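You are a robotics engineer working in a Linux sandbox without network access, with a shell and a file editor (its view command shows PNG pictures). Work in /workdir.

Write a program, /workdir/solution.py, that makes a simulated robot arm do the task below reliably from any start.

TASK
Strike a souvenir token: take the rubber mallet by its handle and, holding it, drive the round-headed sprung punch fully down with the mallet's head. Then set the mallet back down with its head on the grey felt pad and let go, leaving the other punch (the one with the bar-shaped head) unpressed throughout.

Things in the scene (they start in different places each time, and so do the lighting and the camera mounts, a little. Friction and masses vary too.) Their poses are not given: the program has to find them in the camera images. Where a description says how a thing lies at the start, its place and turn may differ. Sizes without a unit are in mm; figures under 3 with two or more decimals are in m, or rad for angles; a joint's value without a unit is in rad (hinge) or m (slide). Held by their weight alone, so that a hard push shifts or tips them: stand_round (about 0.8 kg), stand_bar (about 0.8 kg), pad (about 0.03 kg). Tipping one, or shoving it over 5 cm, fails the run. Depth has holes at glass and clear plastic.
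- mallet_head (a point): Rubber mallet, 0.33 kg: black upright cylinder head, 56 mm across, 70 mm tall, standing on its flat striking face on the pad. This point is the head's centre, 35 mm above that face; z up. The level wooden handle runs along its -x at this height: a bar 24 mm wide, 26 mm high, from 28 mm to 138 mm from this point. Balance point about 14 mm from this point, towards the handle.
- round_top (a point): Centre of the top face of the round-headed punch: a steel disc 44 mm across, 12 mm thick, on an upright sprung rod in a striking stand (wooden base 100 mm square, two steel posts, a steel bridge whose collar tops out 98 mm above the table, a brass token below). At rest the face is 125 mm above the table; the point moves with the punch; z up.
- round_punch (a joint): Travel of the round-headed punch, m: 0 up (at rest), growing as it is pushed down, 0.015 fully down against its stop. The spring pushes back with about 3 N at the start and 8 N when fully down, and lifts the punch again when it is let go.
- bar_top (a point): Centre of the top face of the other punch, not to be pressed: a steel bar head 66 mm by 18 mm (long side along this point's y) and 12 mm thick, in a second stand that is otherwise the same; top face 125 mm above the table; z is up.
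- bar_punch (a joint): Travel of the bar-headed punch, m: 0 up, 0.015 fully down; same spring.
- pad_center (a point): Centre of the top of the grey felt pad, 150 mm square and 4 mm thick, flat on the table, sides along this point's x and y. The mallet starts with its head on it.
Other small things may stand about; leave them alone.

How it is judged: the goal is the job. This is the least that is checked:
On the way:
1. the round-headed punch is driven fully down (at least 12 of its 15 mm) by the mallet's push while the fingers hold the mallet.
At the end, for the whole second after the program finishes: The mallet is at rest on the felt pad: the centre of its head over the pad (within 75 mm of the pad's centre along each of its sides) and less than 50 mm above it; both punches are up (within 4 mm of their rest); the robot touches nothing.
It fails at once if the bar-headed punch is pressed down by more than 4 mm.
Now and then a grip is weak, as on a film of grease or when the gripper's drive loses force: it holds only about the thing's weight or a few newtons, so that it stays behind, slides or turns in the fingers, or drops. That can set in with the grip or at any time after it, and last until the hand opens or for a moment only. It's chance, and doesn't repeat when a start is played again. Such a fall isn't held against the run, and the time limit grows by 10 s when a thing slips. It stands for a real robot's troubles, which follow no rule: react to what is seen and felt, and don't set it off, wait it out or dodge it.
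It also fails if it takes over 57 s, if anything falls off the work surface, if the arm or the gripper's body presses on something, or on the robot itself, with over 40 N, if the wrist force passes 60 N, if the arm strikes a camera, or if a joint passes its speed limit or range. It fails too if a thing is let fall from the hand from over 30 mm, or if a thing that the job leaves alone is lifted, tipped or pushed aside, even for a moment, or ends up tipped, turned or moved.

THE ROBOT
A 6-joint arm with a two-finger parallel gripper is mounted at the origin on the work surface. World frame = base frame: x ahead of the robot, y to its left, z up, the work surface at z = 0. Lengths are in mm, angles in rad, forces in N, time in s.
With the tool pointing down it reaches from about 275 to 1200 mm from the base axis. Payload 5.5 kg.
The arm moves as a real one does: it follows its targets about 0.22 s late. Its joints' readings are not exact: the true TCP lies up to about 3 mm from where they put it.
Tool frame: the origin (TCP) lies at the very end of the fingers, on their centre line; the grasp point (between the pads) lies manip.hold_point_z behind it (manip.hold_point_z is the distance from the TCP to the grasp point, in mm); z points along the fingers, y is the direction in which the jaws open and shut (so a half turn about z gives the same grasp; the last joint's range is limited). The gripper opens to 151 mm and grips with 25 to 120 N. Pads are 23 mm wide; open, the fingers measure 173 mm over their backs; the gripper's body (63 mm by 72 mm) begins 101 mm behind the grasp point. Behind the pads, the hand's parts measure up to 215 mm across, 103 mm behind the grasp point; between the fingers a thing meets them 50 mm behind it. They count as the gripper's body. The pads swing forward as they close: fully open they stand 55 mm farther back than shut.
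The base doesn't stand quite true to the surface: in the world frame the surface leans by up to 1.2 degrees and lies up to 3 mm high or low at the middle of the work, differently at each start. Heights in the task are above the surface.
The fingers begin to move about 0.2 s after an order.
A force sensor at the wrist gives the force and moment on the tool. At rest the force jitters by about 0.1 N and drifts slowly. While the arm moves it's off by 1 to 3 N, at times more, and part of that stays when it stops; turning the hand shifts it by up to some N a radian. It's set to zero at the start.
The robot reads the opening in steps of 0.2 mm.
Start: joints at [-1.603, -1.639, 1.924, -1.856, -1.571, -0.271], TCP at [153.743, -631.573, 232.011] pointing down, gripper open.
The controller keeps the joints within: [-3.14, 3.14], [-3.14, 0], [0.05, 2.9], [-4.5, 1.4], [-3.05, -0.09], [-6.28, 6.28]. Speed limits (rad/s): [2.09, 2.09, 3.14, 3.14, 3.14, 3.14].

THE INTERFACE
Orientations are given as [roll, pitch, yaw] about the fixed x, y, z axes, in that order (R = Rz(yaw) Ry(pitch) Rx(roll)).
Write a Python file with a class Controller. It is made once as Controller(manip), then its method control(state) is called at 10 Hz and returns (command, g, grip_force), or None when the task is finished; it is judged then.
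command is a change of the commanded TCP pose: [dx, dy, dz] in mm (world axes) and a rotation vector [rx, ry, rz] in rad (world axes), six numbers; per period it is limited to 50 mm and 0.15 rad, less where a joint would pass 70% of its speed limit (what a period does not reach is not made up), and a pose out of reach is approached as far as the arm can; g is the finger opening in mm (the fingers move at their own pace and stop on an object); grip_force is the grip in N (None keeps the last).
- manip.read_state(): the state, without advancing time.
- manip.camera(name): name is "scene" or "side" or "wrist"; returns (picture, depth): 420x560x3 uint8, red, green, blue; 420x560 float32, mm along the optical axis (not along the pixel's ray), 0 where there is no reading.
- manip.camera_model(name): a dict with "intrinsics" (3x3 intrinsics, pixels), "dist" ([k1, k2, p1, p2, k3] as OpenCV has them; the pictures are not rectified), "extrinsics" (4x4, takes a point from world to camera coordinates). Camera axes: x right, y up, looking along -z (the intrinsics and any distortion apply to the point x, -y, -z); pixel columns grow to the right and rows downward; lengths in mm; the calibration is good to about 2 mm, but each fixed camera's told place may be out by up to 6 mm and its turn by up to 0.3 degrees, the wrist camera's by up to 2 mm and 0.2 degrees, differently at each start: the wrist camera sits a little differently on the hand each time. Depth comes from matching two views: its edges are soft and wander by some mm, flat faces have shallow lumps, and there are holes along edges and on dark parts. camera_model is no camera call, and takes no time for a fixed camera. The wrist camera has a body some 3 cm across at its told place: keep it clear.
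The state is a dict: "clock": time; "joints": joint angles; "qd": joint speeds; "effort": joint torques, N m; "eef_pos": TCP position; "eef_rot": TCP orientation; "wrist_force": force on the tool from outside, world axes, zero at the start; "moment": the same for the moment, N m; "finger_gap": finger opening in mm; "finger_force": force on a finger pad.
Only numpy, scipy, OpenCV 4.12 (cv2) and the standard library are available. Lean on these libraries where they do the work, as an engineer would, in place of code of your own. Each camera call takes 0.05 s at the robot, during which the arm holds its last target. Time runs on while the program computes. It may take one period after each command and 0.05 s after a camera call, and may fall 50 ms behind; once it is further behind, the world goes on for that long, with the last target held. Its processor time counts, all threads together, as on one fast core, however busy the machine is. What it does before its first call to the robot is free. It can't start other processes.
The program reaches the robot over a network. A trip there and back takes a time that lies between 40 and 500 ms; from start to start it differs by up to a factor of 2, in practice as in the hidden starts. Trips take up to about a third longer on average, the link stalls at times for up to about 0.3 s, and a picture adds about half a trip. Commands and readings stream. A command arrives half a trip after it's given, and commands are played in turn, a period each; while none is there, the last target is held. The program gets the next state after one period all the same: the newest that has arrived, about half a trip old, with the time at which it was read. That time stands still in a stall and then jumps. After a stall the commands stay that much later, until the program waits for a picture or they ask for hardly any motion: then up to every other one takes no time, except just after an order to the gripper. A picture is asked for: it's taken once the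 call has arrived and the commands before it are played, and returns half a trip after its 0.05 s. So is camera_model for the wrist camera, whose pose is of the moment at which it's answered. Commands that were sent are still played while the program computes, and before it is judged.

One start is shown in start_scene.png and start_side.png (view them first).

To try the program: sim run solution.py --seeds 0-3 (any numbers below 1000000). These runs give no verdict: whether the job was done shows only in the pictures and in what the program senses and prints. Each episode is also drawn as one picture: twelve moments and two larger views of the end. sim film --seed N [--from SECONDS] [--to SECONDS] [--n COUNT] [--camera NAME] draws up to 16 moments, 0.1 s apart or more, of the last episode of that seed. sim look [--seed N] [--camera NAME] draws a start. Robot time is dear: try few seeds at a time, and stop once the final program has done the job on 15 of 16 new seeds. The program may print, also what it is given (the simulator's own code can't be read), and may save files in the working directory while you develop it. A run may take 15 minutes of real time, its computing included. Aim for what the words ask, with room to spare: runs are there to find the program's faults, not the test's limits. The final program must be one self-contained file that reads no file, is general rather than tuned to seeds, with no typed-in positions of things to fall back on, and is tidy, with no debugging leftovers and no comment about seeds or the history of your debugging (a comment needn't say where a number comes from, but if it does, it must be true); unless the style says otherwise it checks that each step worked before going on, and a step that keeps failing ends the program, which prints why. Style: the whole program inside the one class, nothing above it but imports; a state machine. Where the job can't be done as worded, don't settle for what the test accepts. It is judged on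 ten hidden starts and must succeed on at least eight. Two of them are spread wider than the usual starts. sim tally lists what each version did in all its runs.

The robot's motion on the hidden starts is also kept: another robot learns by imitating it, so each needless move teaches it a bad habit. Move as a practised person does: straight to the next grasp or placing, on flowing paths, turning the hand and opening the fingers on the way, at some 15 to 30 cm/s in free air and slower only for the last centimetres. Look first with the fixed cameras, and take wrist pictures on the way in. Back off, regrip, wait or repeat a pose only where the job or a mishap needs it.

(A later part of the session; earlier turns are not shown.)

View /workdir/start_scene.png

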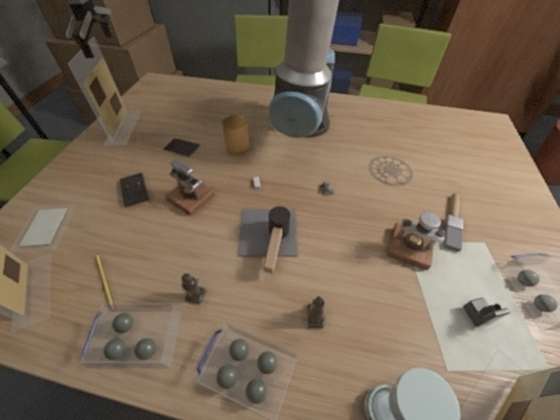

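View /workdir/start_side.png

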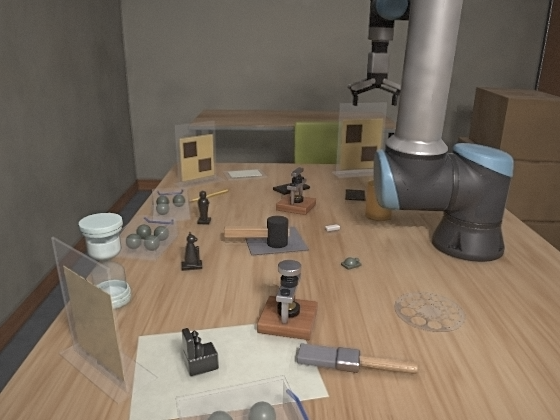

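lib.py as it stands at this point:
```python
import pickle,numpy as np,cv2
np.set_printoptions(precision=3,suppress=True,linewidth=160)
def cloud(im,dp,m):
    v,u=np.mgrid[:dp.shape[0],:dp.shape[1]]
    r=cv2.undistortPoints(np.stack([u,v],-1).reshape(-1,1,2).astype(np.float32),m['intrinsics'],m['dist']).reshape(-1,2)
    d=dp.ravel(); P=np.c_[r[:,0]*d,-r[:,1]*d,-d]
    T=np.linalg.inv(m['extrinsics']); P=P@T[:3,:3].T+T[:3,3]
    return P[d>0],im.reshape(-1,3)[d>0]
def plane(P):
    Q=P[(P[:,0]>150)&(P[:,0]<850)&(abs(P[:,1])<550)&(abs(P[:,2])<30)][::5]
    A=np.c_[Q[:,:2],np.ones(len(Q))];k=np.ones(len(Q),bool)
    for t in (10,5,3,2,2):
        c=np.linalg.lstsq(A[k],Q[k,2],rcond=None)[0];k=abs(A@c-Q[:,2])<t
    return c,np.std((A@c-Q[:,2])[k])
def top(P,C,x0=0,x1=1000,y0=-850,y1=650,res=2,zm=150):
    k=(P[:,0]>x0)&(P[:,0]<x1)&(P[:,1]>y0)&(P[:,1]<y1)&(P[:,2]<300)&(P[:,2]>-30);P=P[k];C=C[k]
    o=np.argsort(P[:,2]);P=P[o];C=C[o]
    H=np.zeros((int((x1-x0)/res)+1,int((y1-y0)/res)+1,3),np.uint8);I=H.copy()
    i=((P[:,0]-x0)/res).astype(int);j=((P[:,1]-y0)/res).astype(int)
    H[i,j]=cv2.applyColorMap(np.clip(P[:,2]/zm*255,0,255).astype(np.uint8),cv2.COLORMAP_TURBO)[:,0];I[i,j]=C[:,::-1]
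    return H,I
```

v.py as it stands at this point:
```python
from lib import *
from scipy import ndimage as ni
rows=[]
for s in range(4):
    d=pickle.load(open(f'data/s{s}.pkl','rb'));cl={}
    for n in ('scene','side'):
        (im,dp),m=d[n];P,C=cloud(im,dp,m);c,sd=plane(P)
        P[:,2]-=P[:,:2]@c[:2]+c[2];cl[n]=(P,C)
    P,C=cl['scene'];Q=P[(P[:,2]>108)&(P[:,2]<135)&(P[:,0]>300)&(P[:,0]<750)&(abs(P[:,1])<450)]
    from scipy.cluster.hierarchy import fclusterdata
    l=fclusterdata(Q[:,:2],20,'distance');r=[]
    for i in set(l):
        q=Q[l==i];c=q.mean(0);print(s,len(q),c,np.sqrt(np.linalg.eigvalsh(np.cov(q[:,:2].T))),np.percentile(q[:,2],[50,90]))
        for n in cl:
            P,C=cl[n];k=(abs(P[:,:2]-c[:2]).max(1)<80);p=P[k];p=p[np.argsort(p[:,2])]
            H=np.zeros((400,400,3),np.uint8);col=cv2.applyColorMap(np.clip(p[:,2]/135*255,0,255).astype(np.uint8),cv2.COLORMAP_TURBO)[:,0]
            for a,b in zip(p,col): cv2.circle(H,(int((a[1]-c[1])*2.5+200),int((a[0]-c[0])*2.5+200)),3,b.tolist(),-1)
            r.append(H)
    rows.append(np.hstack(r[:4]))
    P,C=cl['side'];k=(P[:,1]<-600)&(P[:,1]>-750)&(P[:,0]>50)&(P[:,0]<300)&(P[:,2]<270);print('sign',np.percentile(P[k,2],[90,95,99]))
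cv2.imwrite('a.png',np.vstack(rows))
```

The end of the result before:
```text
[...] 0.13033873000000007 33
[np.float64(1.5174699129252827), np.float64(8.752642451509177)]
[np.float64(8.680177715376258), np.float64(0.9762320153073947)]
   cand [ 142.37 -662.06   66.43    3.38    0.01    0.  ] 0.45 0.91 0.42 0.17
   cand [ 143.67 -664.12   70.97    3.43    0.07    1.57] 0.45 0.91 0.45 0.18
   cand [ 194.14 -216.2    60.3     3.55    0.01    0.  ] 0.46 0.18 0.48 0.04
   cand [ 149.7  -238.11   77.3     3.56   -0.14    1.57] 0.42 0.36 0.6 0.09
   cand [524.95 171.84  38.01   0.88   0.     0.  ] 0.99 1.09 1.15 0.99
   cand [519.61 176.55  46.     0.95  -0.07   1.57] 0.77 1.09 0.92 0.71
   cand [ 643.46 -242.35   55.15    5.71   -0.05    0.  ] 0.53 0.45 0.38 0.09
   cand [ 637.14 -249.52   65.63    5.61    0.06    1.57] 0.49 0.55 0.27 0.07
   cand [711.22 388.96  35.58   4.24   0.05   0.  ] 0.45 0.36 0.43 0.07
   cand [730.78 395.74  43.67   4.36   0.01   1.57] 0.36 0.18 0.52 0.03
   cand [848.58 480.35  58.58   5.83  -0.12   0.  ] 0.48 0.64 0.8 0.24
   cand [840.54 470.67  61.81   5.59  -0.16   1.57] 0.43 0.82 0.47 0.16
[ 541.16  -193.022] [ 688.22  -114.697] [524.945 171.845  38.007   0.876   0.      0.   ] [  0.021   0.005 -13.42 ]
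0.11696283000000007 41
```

```bash
cd /workdir; sed -i '/print("   cand"/d; /print(errors)/d; s/None, 0.3$/None, 0.5/' solution.py
cat > v.py <<'E'
from lib import *
d=pickle.load(open('data/s0.pkl','rb'));(im,dp),m=d['side'];T=np.linalg.inv(m['extrinsics'])
for u,v,y in((352,111,-650),(375,111,-670),(395,111,-690)):
    r=cv2.undistortPoints(np.float32([[[u,v]]]),m['intrinsics'],m['dist'])[0,0];w=T[:3,:3]@[r[0],-r[1],-1];print(T[:3,3]+w*(y-T[1,3])/w[1])
E
python v.py; sim tally; cat solution.py wrap.txt > t.py; sim run t.py --seeds 0-1
```

```text
[ 269.605 -650.     267.362]
[ 179.192 -670.     266.868]
[  97.999 -690.     266.271]
version 1, probe.py: 4 runs, on seeds 0-3; peak wrist force 0 N, highest fall 0 mm, largest shift of a thing to be left alone 0 mm
The program as it stands hasn't run.
seed 0: ran (56.55 s, 0.12 s of it while the program computed)
  peaks (forces smoothed over 0.04 s; joint_speed as a share of its limit): {'wrist_N': 39.85, 'joint_speed': 0.35}
  printed:
    [655.75 -36.98] [ 527.4  -293.99] [507.16 123.39  37.87   4.87   0.     0.  ] [-0.    0.01  9.5 ]
    wrist [511.15 128.3   46.58   4.85   0.01   0.  ] 1.0 [-0.    0.02  5.78] 38.95669908145936
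    data/r89267_1583.pkl approach@0.2 descend@4.3 grip@5.1 carry@5.7 press@7.5 bring_back@9.4 set_down@11.3
seed 1: ran (19.62 s, 0.17 s of it while the program computed)
  peaks (forces smoothed over 0.04 s; joint_speed as a share of its limit): {'wrist_N': 28.53, 'joint_speed': 0.31}
  printed:
    [ 387.41 -217.18] [666.5  -84.24] [640.81 273.84  38.94   1.4    0.     0.  ] [-0.02  0.    2.26]
    wrist [644.93 275.89  35.79   1.38  -0.     0.  ] 1.0 [-0.02  0.    8.16] 38.69839534440122
    Done
    data/r43914_1584.pkl approach@0.3 descend@4.8 grip@5.6 carry@6.2 press@9.2 bring_back@11.6 set_down@14.6 release@15.9 withdraw@16.5
seed 0 drawn, picture: /workdir/pics/film_6_0.png
seed 1 drawn, picture: /workdir/pics/film_6_1.png
2 run
```

```bash
cd /workdir; cat > tr.py <<'E'
from lib import *
import sys,glob
from scipy.spatial.transform import Rotation as R
f=glob.glob(f'data/*{sys.argv[1]}.pkl')[0];L=pickle.load(open(f,'rb'));a,b=map(float,sys.argv[2:4])
for st,ph,tg,g in L['t']:
    if a<=st['clock']<=b:
        H=R.from_euler('z',tg[3]).inv();F=H.apply(st['wrist_force']);M=H.apply(st['moment'])
        print(f"{st['clock']:.2f} {ph[:6]:6} cz {tg[2]:6.1f} z {st['eef_pos'][2]+18:6.1f} F {F[0]:5.1f} {F[1]:5.1f} {F[2]:5.1f} M {M[0]:6.3f} {M[1]:6.3f} g {st['finger_gap']:.1f} {st['finger_force']:.0f}")
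ims=[]
for n,(im,dp),s0,s1,ph in L['pics']:
    print(n,ph,s0['clock'],s1['clock'])
    if n=='wrist':
        c=cv2.applyColorMap((dp%256).astype(np.uint8),cv2.COLORMAP_TURBO);c[dp==0]=0;ims.append(np.vstack([im[...,::-1],c]))
cv2.imwrite('a.png',np.hstack(ims[-4:]))
E
python tr.py 1583 3.5 12.5;python tr.py 1584 8.5 17
```

View /workdir/pics/film_6_0.png

View /workdir/a.png

```text
3.57 approa cz  216.6 z  248.6 F   1.2  -0.1  -0.1 M -0.021  0.013 g 73.7 0
3.67 approa cz  194.6 z  245.6 F  -0.0  -0.4   0.2 M -0.028  0.016 g 64.1 0
3.77 approa cz  172.4 z  240.1 F   0.3   0.2   1.0 M  0.004  0.036 g 63.9 0
3.87 approa cz  156.4 z  230.8 F  -0.7   1.0   0.7 M  0.041  0.118 g 63.9 0
3.97 approa cz  147.0 z  216.2 F  -1.0   0.5   0.4 M  0.110  0.213 g 63.9 0
4.06 descen cz  138.0 z  199.1 F  -0.7   0.8   0.8 M  0.090  0.213 g 63.9 0
4.37 descen cz  123.3 z  154.5 F  -0.4  -0.3  -1.3 M -0.021  0.026 g 63.9 0
4.46 descen cz  107.8 z  150.2 F  -0.2   0.3  -0.0 M -0.023  0.008 g 63.9 0
4.56 descen cz   92.3 z  144.7 F  -0.5   0.3   0.4 M -0.027 -0.007 g 63.9 0
4.65 descen cz   76.8 z  136.5 F   0.1   0.3   0.4 M -0.029  0.007 g 63.9 0
4.77 descen cz   61.5 z  122.1 F   0.7  -0.8   0.5 M -0.037  0.022 g 63.9 0
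4.86 descen cz   51.1 z  109.1 F   0.5   0.3   0.0 M -0.033  0.001 g 63.9 0
4.96 descen cz   47.2 z   94.2 F   0.0   0.2   0.4 M -0.021  0.019 g 63.9 0
5.07 grip   cz   47.2 z   77.9 F   0.5   0.2  -1.3 M -0.014  0.024 g 63.9 0
5.17 grip   cz   47.2 z   64.9 F   0.9  -0.5  -1.4 M -0.012  0.004 g 63.9 0
5.27 grip   cz   47.2 z   55.8 F   0.6   0.3  -0.8 M -0.027  0.013 g 63.9 0
5.37 grip   cz   47.2 z   51.0 F  -0.1   0.0  -0.4 M -0.019  0.016 g 63.4 0
5.47 grip   cz   47.2 z   48.8 F   0.0  -0.1  -0.3 M -0.018  0.006 g 48.4 0
5.57 grip   cz   47.2 z   47.9 F   0.1  -0.1  -0.1 M -0.029  0.007 g 32.4 0
5.67 carry  cz   51.8 z   47.9 F  -4.4  -5.1  21.5 M -2.347  0.914 g 19.0 111
5.77 carry  cz   63.2 z   48.0 F  -1.0  -4.6  15.8 M -1.952  0.013 g 19.0 112
5.87 carry  cz   81.6 z   47.9 F  -1.3   0.9   4.8 M  0.303  0.487 g 18.8 112
5.96 carry  cz  106.8 z   49.0 F   0.2   1.5   0.1 M  0.493 -0.050 g 18.8 108
6.06 carry  cz  134.2 z   53.5 F  -0.2   0.1  -5.6 M -0.093  0.190 g 18.2 114
6.17 carry  cz  160.1 z   64.8 F   0.1  -0.5  -5.1 M -0.045  0.201 g 18.2 114
6.27 carry  cz  182.6 z   81.7 F  -0.1  -1.3  -5.1 M -0.077  0.245 g 18.2 114
6.37 carry  cz  200.0 z  103.6 F  -0.4  -0.9  -4.7 M -0.120  0.320 g 18.2 114
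6.47 carry  cz  211.4 z  128.0 F  -0.5  -1.4  -4.0 M -0.154  0.364 g 18.2 114
6.57 carry  cz  217.9 z  152.3 F  -0.2  -1.8  -3.7 M -0.160  0.376 g 18.2 114
6.67 carry  cz  220.5 z  174.0 F  -0.6   0.4  -3.1 M -0.164  0.350 g 18.2 114
6.76 carry  cz  220.3 z  190.4 F  -0.5  -0.7  -2.5 M -0.138  0.308 g 18.2 114
6.86 carry  cz  219.2 z  203.5 F  -0.1   0.2  -1.9 M -0.100  0.276 g 18.2 114
6.97 carry  cz  218.3 z  212.7 F  -0.3  -0.2  -2.8 M -0.064  0.226 g 18.2 114
7.07 carry  cz  217.8 z  217.0 F   0.1  -0.3  -2.8 M -0.022  0.146 g 18.2 114
7.16 carry  cz  217.6 z  218.5 F  -0.8   1.0  -2.1 M  0.063  0.055 g 18.2 114
7.26 press  cz  213.8 z  218.7 F   0.1   0.6  -4.1 M  0.122 -0.033 g 18.2 114
7.56 press  cz  203.5 z  217.5 F   0.3   0.7  -4.1 M  0.082  0.035 g 18.2 114
7.67 press  cz  191.6 z  217.1 F   0.0   0.1  -3.9 M  0.042  0.104 g 18.2 114
7.76 press  cz  180.0 z  215.6 F  -0.2   0.1  -2.8 M  0.011  0.139 g 18.2 114
7.87 press  cz  173.6 z  210.2 F  -0.1   0.2  -2.8 M -0.007  0.165 g 18.2 114
7.97 press  cz  170.9 z  202.0 F  -0.1  -0.0  -3.3 M -0.010  0.145 g 18.2 114
8.07 press  cz  168.2 z  192.0 F  -0.7  -0.2  -4.2 M -0.023  0.169 g 18.2 114
8.16 press  cz  165.4 z  183.7 F   0.0  -0.4  -4.6 M -0.011  0.168 g 18.2 114
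8.27 press  cz  162.7 z  176.5 F  -0.1   0.2  -4.4 M -0.013  0.181 g 18.2 114
8.37 press  cz  160.0 z  172.1 F   0.4  -0.2  -4.2 M -0.009  0.154 g 18.2 114
8.47 press  cz  157.6 z  168.7 F  -0.5  -0.6  -0.8 M -0.193  0.301 g 18.2 115
8.56 press  cz  156.8 z  166.2 F  -0.6  -0.6   0.3 M -0.273  0.305 g 18.2 115
8.66 press  cz  156.1 z  163.4 F  -0.4  -0.8   0.8 M -0.331  0.377 g 18.2 115
8.76 press  cz  155.3 z  160.9 F  -1.2  -0.1   1.8 M -0.343  0.425 g 18.2 116
8.87 press  cz  154.5 z  158.8 F  -1.3  -0.9   2.3 M -0.369  0.483 g 18.2 116
8.97 press  cz  153.7 z  157.5 F  -1.0  -1.1   3.2 M -0.410  0.486 g 18.2 116
9.06 press  cz  153.0 z  156.6 F  -1.2  -1.2   3.3 M -0.423  0.495 g 18.2 116
9.17 press  cz  152.2 z  155.7 F  -1.3  -0.9   3.6 M -0.449  0.505 g 18.2 116
9.25 press  cz  151.4 z  155.0 F  -1.4  -1.0   4.0 M -0.447  0.512 g 18.2 116
9.37 press  cz  150.6 z  154.1 F  -1.5  -0.8   4.1 M -0.470  0.542 g 18.2 116
9.45 bring_ cz  155.1 z  153.7 F  -2.4  -1.7  10.2 M -0.812  0.758 g 18.2 117
9.56 bring_ cz  166.3 z  153.4 F  -2.9  -2.2  16.4 M -1.092  0.813 g 18.2 118
9.67 bring_ cz  184.0 z  153.2 F  -2.6  -2.7  20.1 M -1.193  0.651 g 18.2 118
9.77 bring_ cz  204.3 z  153.9 F   1.0   1.0   2.8 M  0.422 -0.492 g 18.2 116
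9.87 bring_ cz  217.8 z  158.2 F   0.9   0.6   0.8 M  0.290 -0.356 g 18.2 116
9.96 bring_ cz  224.5 z  167.2 F   1.2   0.3  -2.5 M  0.213 -0.313 g 18.2 115
10.07 bring_ cz  227.2 z  182.7 F   0.9   1.2  -4.9 M  0.188 -0.149 g 18.2 115
10.17 bring_ cz  227.4 z  198.5 F   0.2   0.6  -3.5 M  0.183 -0.116 g 18.2 115
10.27 bring_ cz  223.9 z  211.2 F   0.8  -0.3  -3.4 M  0.107 -0.014 g 18.2 115
10.36 bring_ cz  215.2 z  218.9 F   1.2   0.3  -3.4 M  0.049  0.070 g 18.2 115
10.47 bring_ cz  199.3 z  223.8 F  -0.3   0.9  -3.2 M  0.005  0.137 g 18.2 115
10.57 bring_ cz  176.6 z  224.6 F   0.5  -0.0  -2.7 M -0.034  0.157 g 18.2 115
10.67 bring_ cz  150.3 z  221.3 F   0.5   0.5  -1.4 M -0.079  0.227 g 18.2 115
10.77 bring_ cz  127.6 z  212.7 F  -0.2  -1.4  -1.9 M -0.144  0.346 g 18.2 115
10.86 bring_ cz  111.5 z  199.3 F  -0.5  -1.4  -2.9 M -0.199  0.402 g 18.2 115
10.96 bring_ cz  102.2 z  179.4 F  -1.1   0.3  -3.7 M -0.182  0.419 g 18.2 115
11.06 set_do cz   93.6 z  157.0 F  -1.2   0.0  -4.1 M -0.140  0.362 g 18.2 115
11.38 set_do cz   82.4 z  108.5 F   0.0  -0.2  -4.9 M -0.036  0.212 g 18.2 115
11.47 set_do cz   71.2 z  104.6 F  -0.0   0.1  -4.4 M -0.046  0.186 g 18.2 115
11.58 set_do cz   60.6 z   99.2 F  -0.3  -0.1  -3.3 M -0.013  0.165 g 18.2 115
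11.68 set_do cz   55.2 z   91.3 F   0.5  -0.0  -2.8 M -0.026  0.170 g 18.2 115
11.78 set_do cz   53.0 z   82.5 F   0.3  -0.1  -3.4 M -0.023  0.153 g 18.2 115
11.87 set_do cz   50.8 z   73.2 F   0.1  -0.7  -4.2 M -0.016  0.191 g 18.2 115
11.97 set_do cz   48.5 z   63.9 F   0.4   0.2  -4.7 M -0.013  0.197 g 18.2 115
12.07 set_do cz   46.7 z   58.1 F  -0.3   0.2  -4.4 M -0.014  0.177 g 18.2 115
12.18 set_do cz   46.7 z   54.2 F  -0.0   0.1  -4.4 M -0.014  0.176 g 18.2 115
12.28 set_do cz   46.7 z   51.1 F  -0.3  -0.0  -4.1 M -0.024  0.176 g 18.2 115
12.36 set_do cz   46.7 z   49.6 F  -3.0  -4.3  15.2 M -1.929  0.751 g 18.2 118
12.48 set_do cz   46.7 z   49.0 F  -4.1  -8.2  31.1 M -3.535  0.742 g 18.2 120
scene survey 0.05 0.2333
wrist approach 4.0583 4.2667
wrist carry 7.2583 7.4583
wrist bring_back 11.0583 11.2833
8.51 carry  cz  212.9 z  215.1 F   0.0  -0.1  -3.6 M  0.032  0.098 g 19.6 111
8.59 carry  cz  212.5 z  214.7 F   0.7   0.7  -3.8 M  0.030  0.092 g 19.6 111
8.70 carry  cz  212.1 z  214.1 F  -0.1  -0.0  -4.1 M  0.017  0.108 g 19.6 111
8.81 carry  cz  211.9 z  213.5 F  -0.5  -0.6  -3.4 M  0.044  0.126 g 19.6 111
8.91 carry  cz  211.8 z  213.0 F  -1.0   1.3  -4.3 M  0.053  0.200 g 19.6 111
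9.00 press  cz  208.0 z  212.5 F  -1.4   0.5  -3.8 M  0.082  0.290 g 19.6 111
9.34 press  cz  197.7 z  211.6 F  -1.0   0.6  -3.3 M  0.088  0.243 g 19.6 111
9.45 press  cz  185.8 z  211.5 F  -0.2   0.4  -3.0 M  0.055  0.160 g 19.6 111
9.53 press  cz  174.2 z  210.7 F  -0.1   0.4  -2.9 M  0.048  0.116 g 19.6 111
9.62 press  cz  167.8 z  207.3 F  -0.5   0.2  -2.0 M  0.022  0.115 g 19.6 111
9.75 press  cz  165.1 z  198.0 F  -0.0   0.3  -2.2 M  0.033  0.097 g 19.6 111
9.84 press  cz  162.4 z  188.9 F  -0.4  -0.1  -2.8 M  0.028  0.098 g 19.6 111
9.93 press  cz  159.7 z  180.2 F   0.0  -0.1  -4.0 M  0.028  0.102 g 19.6 111
10.04 press  cz  156.9 z  172.3 F  -0.1  -0.4  -3.5 M  0.029  0.101 g 19.6 111
10.14 press  cz  154.2 z  167.5 F  -0.3  -0.3  -3.2 M  0.021  0.104 g 19.6 111
10.23 press  cz  151.8 z  164.3 F  -0.6   0.7  -0.2 M  0.285  0.220 g 19.6 112
10.35 press  cz  151.1 z  161.1 F   0.2   0.7   1.2 M  0.353 -0.150 g 19.6 112
10.45 press  cz  150.3 z  158.4 F   0.5   1.1   2.4 M  0.422 -0.175 g 19.6 112
10.53 press  cz  149.5 z  156.2 F   0.3   1.2   2.4 M  0.488 -0.200 g 19.6 112
10.65 press  cz  148.7 z  153.6 F   0.3   1.5   3.2 M  0.624 -0.186 g 19.6 112
10.75 press  cz  148.0 z  152.2 F   0.5   1.4   3.8 M  0.600 -0.222 g 19.6 112
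10.83 press  cz  147.2 z  151.3 F   0.7   1.8   4.3 M  0.693 -0.256 g 19.6 112
10.94 press  cz  146.4 z  150.3 F   0.7   1.4   4.8 M  0.618 -0.268 g 19.6 112
11.05 press  cz  145.6 z  149.4 F   0.7   1.9   5.4 M  0.742 -0.316 g 19.6 112
11.15 press  cz  144.8 z  149.0 F  -1.7   0.8   8.0 M  0.452  0.642 g 19.6 112
11.24 press  cz  144.1 z  148.2 F  -0.1   0.2   3.0 M  0.063  0.111 g 23.0 28
11.32 press  cz  143.3 z  147.4 F  -0.9  -0.3   4.4 M -0.064  0.346 g 19.8 114
11.44 press  cz  142.5 z  146.5 F  -1.2  -0.1   4.7 M  0.051  0.324 g 19.8 114
11.55 bring_ cz  147.4 z  146.0 F   0.1   3.0  14.8 M  1.403 -0.312 g 19.8 116
11.64 bring_ cz  158.7 z  145.7 F   1.4   3.5  22.2 M  1.660 -1.048 g 20.0 117
11.72 bring_ cz  176.1 z  145.5 F   2.1   4.4  28.3 M  1.981 -1.477 g 20.0 118
11.83 bring_ cz  194.6 z  145.7 F   2.1   1.4  19.4 M  0.716 -1.259 g 20.0 117
11.94 bring_ cz  207.1 z  148.4 F  -1.2  -1.3   2.6 M -0.420  0.339 g 19.8 114
12.04 bring_ cz  214.4 z  156.6 F  -1.6  -0.0  -0.2 M  0.123  0.566 g 19.8 114
12.13 bring_ cz  218.6 z  168.2 F  -1.1   0.6  -4.6 M  0.147  0.361 g 19.8 113
12.25 bring_ cz  220.8 z  185.5 F  -1.1   0.9  -2.7 M  0.115  0.405 g 19.8 113
12.34 bring_ cz  221.7 z  197.4 F  -1.5  -0.4  -2.8 M  0.093  0.287 g 19.8 113
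12.44 bring_ cz  221.8 z  207.1 F  -1.0  -0.1  -2.5 M  0.059  0.198 g 19.8 113
12.53 bring_ cz  221.8 z  213.1 F  -0.8   0.5  -2.1 M  0.038  0.139 g 19.8 113
12.65 bring_ cz  221.8 z  217.8 F  -0.2  -0.1  -2.1 M  0.059  0.114 g 19.8 113
12.74 bring_ cz  221.8 z  219.8 F  -1.2   0.8  -2.1 M  0.041  0.102 g 19.8 113
12.83 bring_ cz  221.8 z  220.8 F  -0.0  -0.1  -2.9 M  0.034  0.106 g 19.8 113
12.94 bring_ cz  221.8 z  221.3 F   0.6  -0.6  -2.6 M  0.042  0.101 g 19.8 113
13.04 bring_ cz  221.8 z  221.6 F  -0.0   0.7  -2.3 M  0.043  0.095 g 19.8 113
13.14 bring_ cz  221.8 z  221.7 F   1.3   0.3  -2.4 M  0.037  0.093 g 19.8 113
13.23 bring_ cz  221.7 z  221.8 F   0.2  -1.2  -3.1 M  0.034  0.114 g 19.8 113
13.34 bring_ cz  220.6 z  221.8 F  -0.4  -0.8  -3.9 M  0.033  0.106 g 19.8 113
13.45 bring_ cz  217.2 z  221.9 F  -1.4   0.5  -3.0 M  0.034  0.096 g 19.8 113
13.55 bring_ cz  210.9 z  221.9 F   0.1   0.5  -2.4 M  0.041  0.100 g 19.8 113
13.65 bring_ cz  200.5 z  221.7 F  -0.0  -0.5  -3.7 M  0.052  0.099 g 19.8 113
13.75 bring_ cz  184.8 z  220.5 F  -0.3  -0.9  -2.5 M  0.054  0.097 g 19.8 113
13.85 bring_ cz  163.2 z  217.6 F   0.4  -0.4  -4.0 M  0.046  0.077 g 19.8 113
13.95 bring_ cz  137.8 z  212.1 F   0.5   0.8  -2.7 M  0.026  0.046 g 19.8 113
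14.04 bring_ cz  115.6 z  203.9 F  -0.2  -0.4  -1.6 M  0.010 -0.008 g 19.8 113
14.14 bring_ cz   99.9 z  190.5 F   1.1  -0.3  -1.8 M -0.018 -0.090 g 19.8 113
14.23 bring_ cz   90.7 z  173.7 F   0.6   0.2  -0.8 M -0.028 -0.136 g 19.8 113
14.35 set_do cz   82.1 z  148.5 F   1.0  -0.1  -3.0 M -0.033 -0.141 g 19.8 113
14.68 set_do cz   70.9 z   97.8 F   0.2  -0.2  -4.4 M  0.058  0.090 g 19.8 113
14.78 set_do cz   59.7 z   93.2 F  -0.2   0.0  -3.2 M  0.045  0.103 g 19.8 113
14.88 set_do cz   49.1 z   89.0 F  -0.1  -0.1  -2.0 M  0.044  0.089 g 19.8 113
14.99 set_do cz   43.7 z   81.4 F  -0.2   0.2  -2.4 M  0.057  0.099 g 19.8 113
15.08 set_do cz   41.5 z   73.1 F  -0.3  -0.1  -2.7 M  0.055  0.107 g 19.8 113
15.18 set_do cz   39.3 z   63.2 F  -0.2   0.2  -4.0 M  0.022  0.099 g 19.8 113
15.29 set_do cz   37.0 z   53.5 F   0.1   0.6  -4.1 M  0.050  0.116 g 19.8 113
15.39 set_do cz   35.2 z   47.4 F  -0.1  -0.1  -3.4 M  0.044  0.105 g 19.8 113
15.49 set_do cz   35.2 z   43.4 F  -0.2   0.2  -3.4 M  0.047  0.104 g 19.8 113
15.53 set_do cz   35.2 z   42.1 F   0.1   0.3  -3.4 M  0.035  0.108 g 19.8 113
15.68 set_do cz   35.2 z   38.1 F   0.2   0.3  -3.7 M  0.046  0.106 g 19.8 113
15.78 set_do cz   35.2 z   36.4 F  -0.0   0.3  -3.8 M  0.050  0.121 g 19.8 113
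15.88 releas cz   35.2 z   35.6 F  -0.2   0.3  -3.4 M  0.048  0.103 g 19.8 113
15.98 releas cz   35.2 z   35.2 F  -0.1   0.3  -3.2 M  0.050  0.104 g 19.8 113
16.09 releas cz   35.2 z   35.0 F  -0.2   0.4  -3.3 M  0.050  0.110 g 19.8 113
16.18 releas cz   35.2 z   35.0 F  -0.1   0.3  -3.2 M  0.044  0.113 g 19.8 113
16.29 releas cz   35.2 z   34.9 F  -0.3   0.4  -2.9 M  0.086  0.195 g 22.7 40
16.38 releas cz   35.2 z   35.1 F  -0.2   0.1   0.4 M  0.021  0.005 g 36.9 0
16.49 withdr cz   38.7 z   35.2 F  -0.2   0.3   0.4 M  0.025  0.021 g 54.1 0
16.59 withdr cz   48.2 z   35.2 F  -0.2   0.2   0.2 M  0.028  0.005 g 63.9 0
16.69 withdr cz   63.7 z   35.2 F  -0.2   0.2   0.2 M  0.016  0.010 g 63.9 0
16.78 withdr cz   85.2 z   35.4 F  -0.2   0.3  -0.2 M  0.030  0.004 g 63.9 0
16.89 withdr cz  106.7 z   37.5 F  -0.0  -0.1  -0.6 M  0.011  0.008 g 63.9 0
16.98 withdr cz  122.2 z   42.7 F  -0.2   0.5  -0.3 M  0.029  0.009 g 63.9 0
scene survey 0.0583 0.2583
wrist approach 4.5417 4.8083
wrist carry 9.0 9.2417
wrist bring_back 14.35 14.575
wrist withdraw 17.9833 18.275
```

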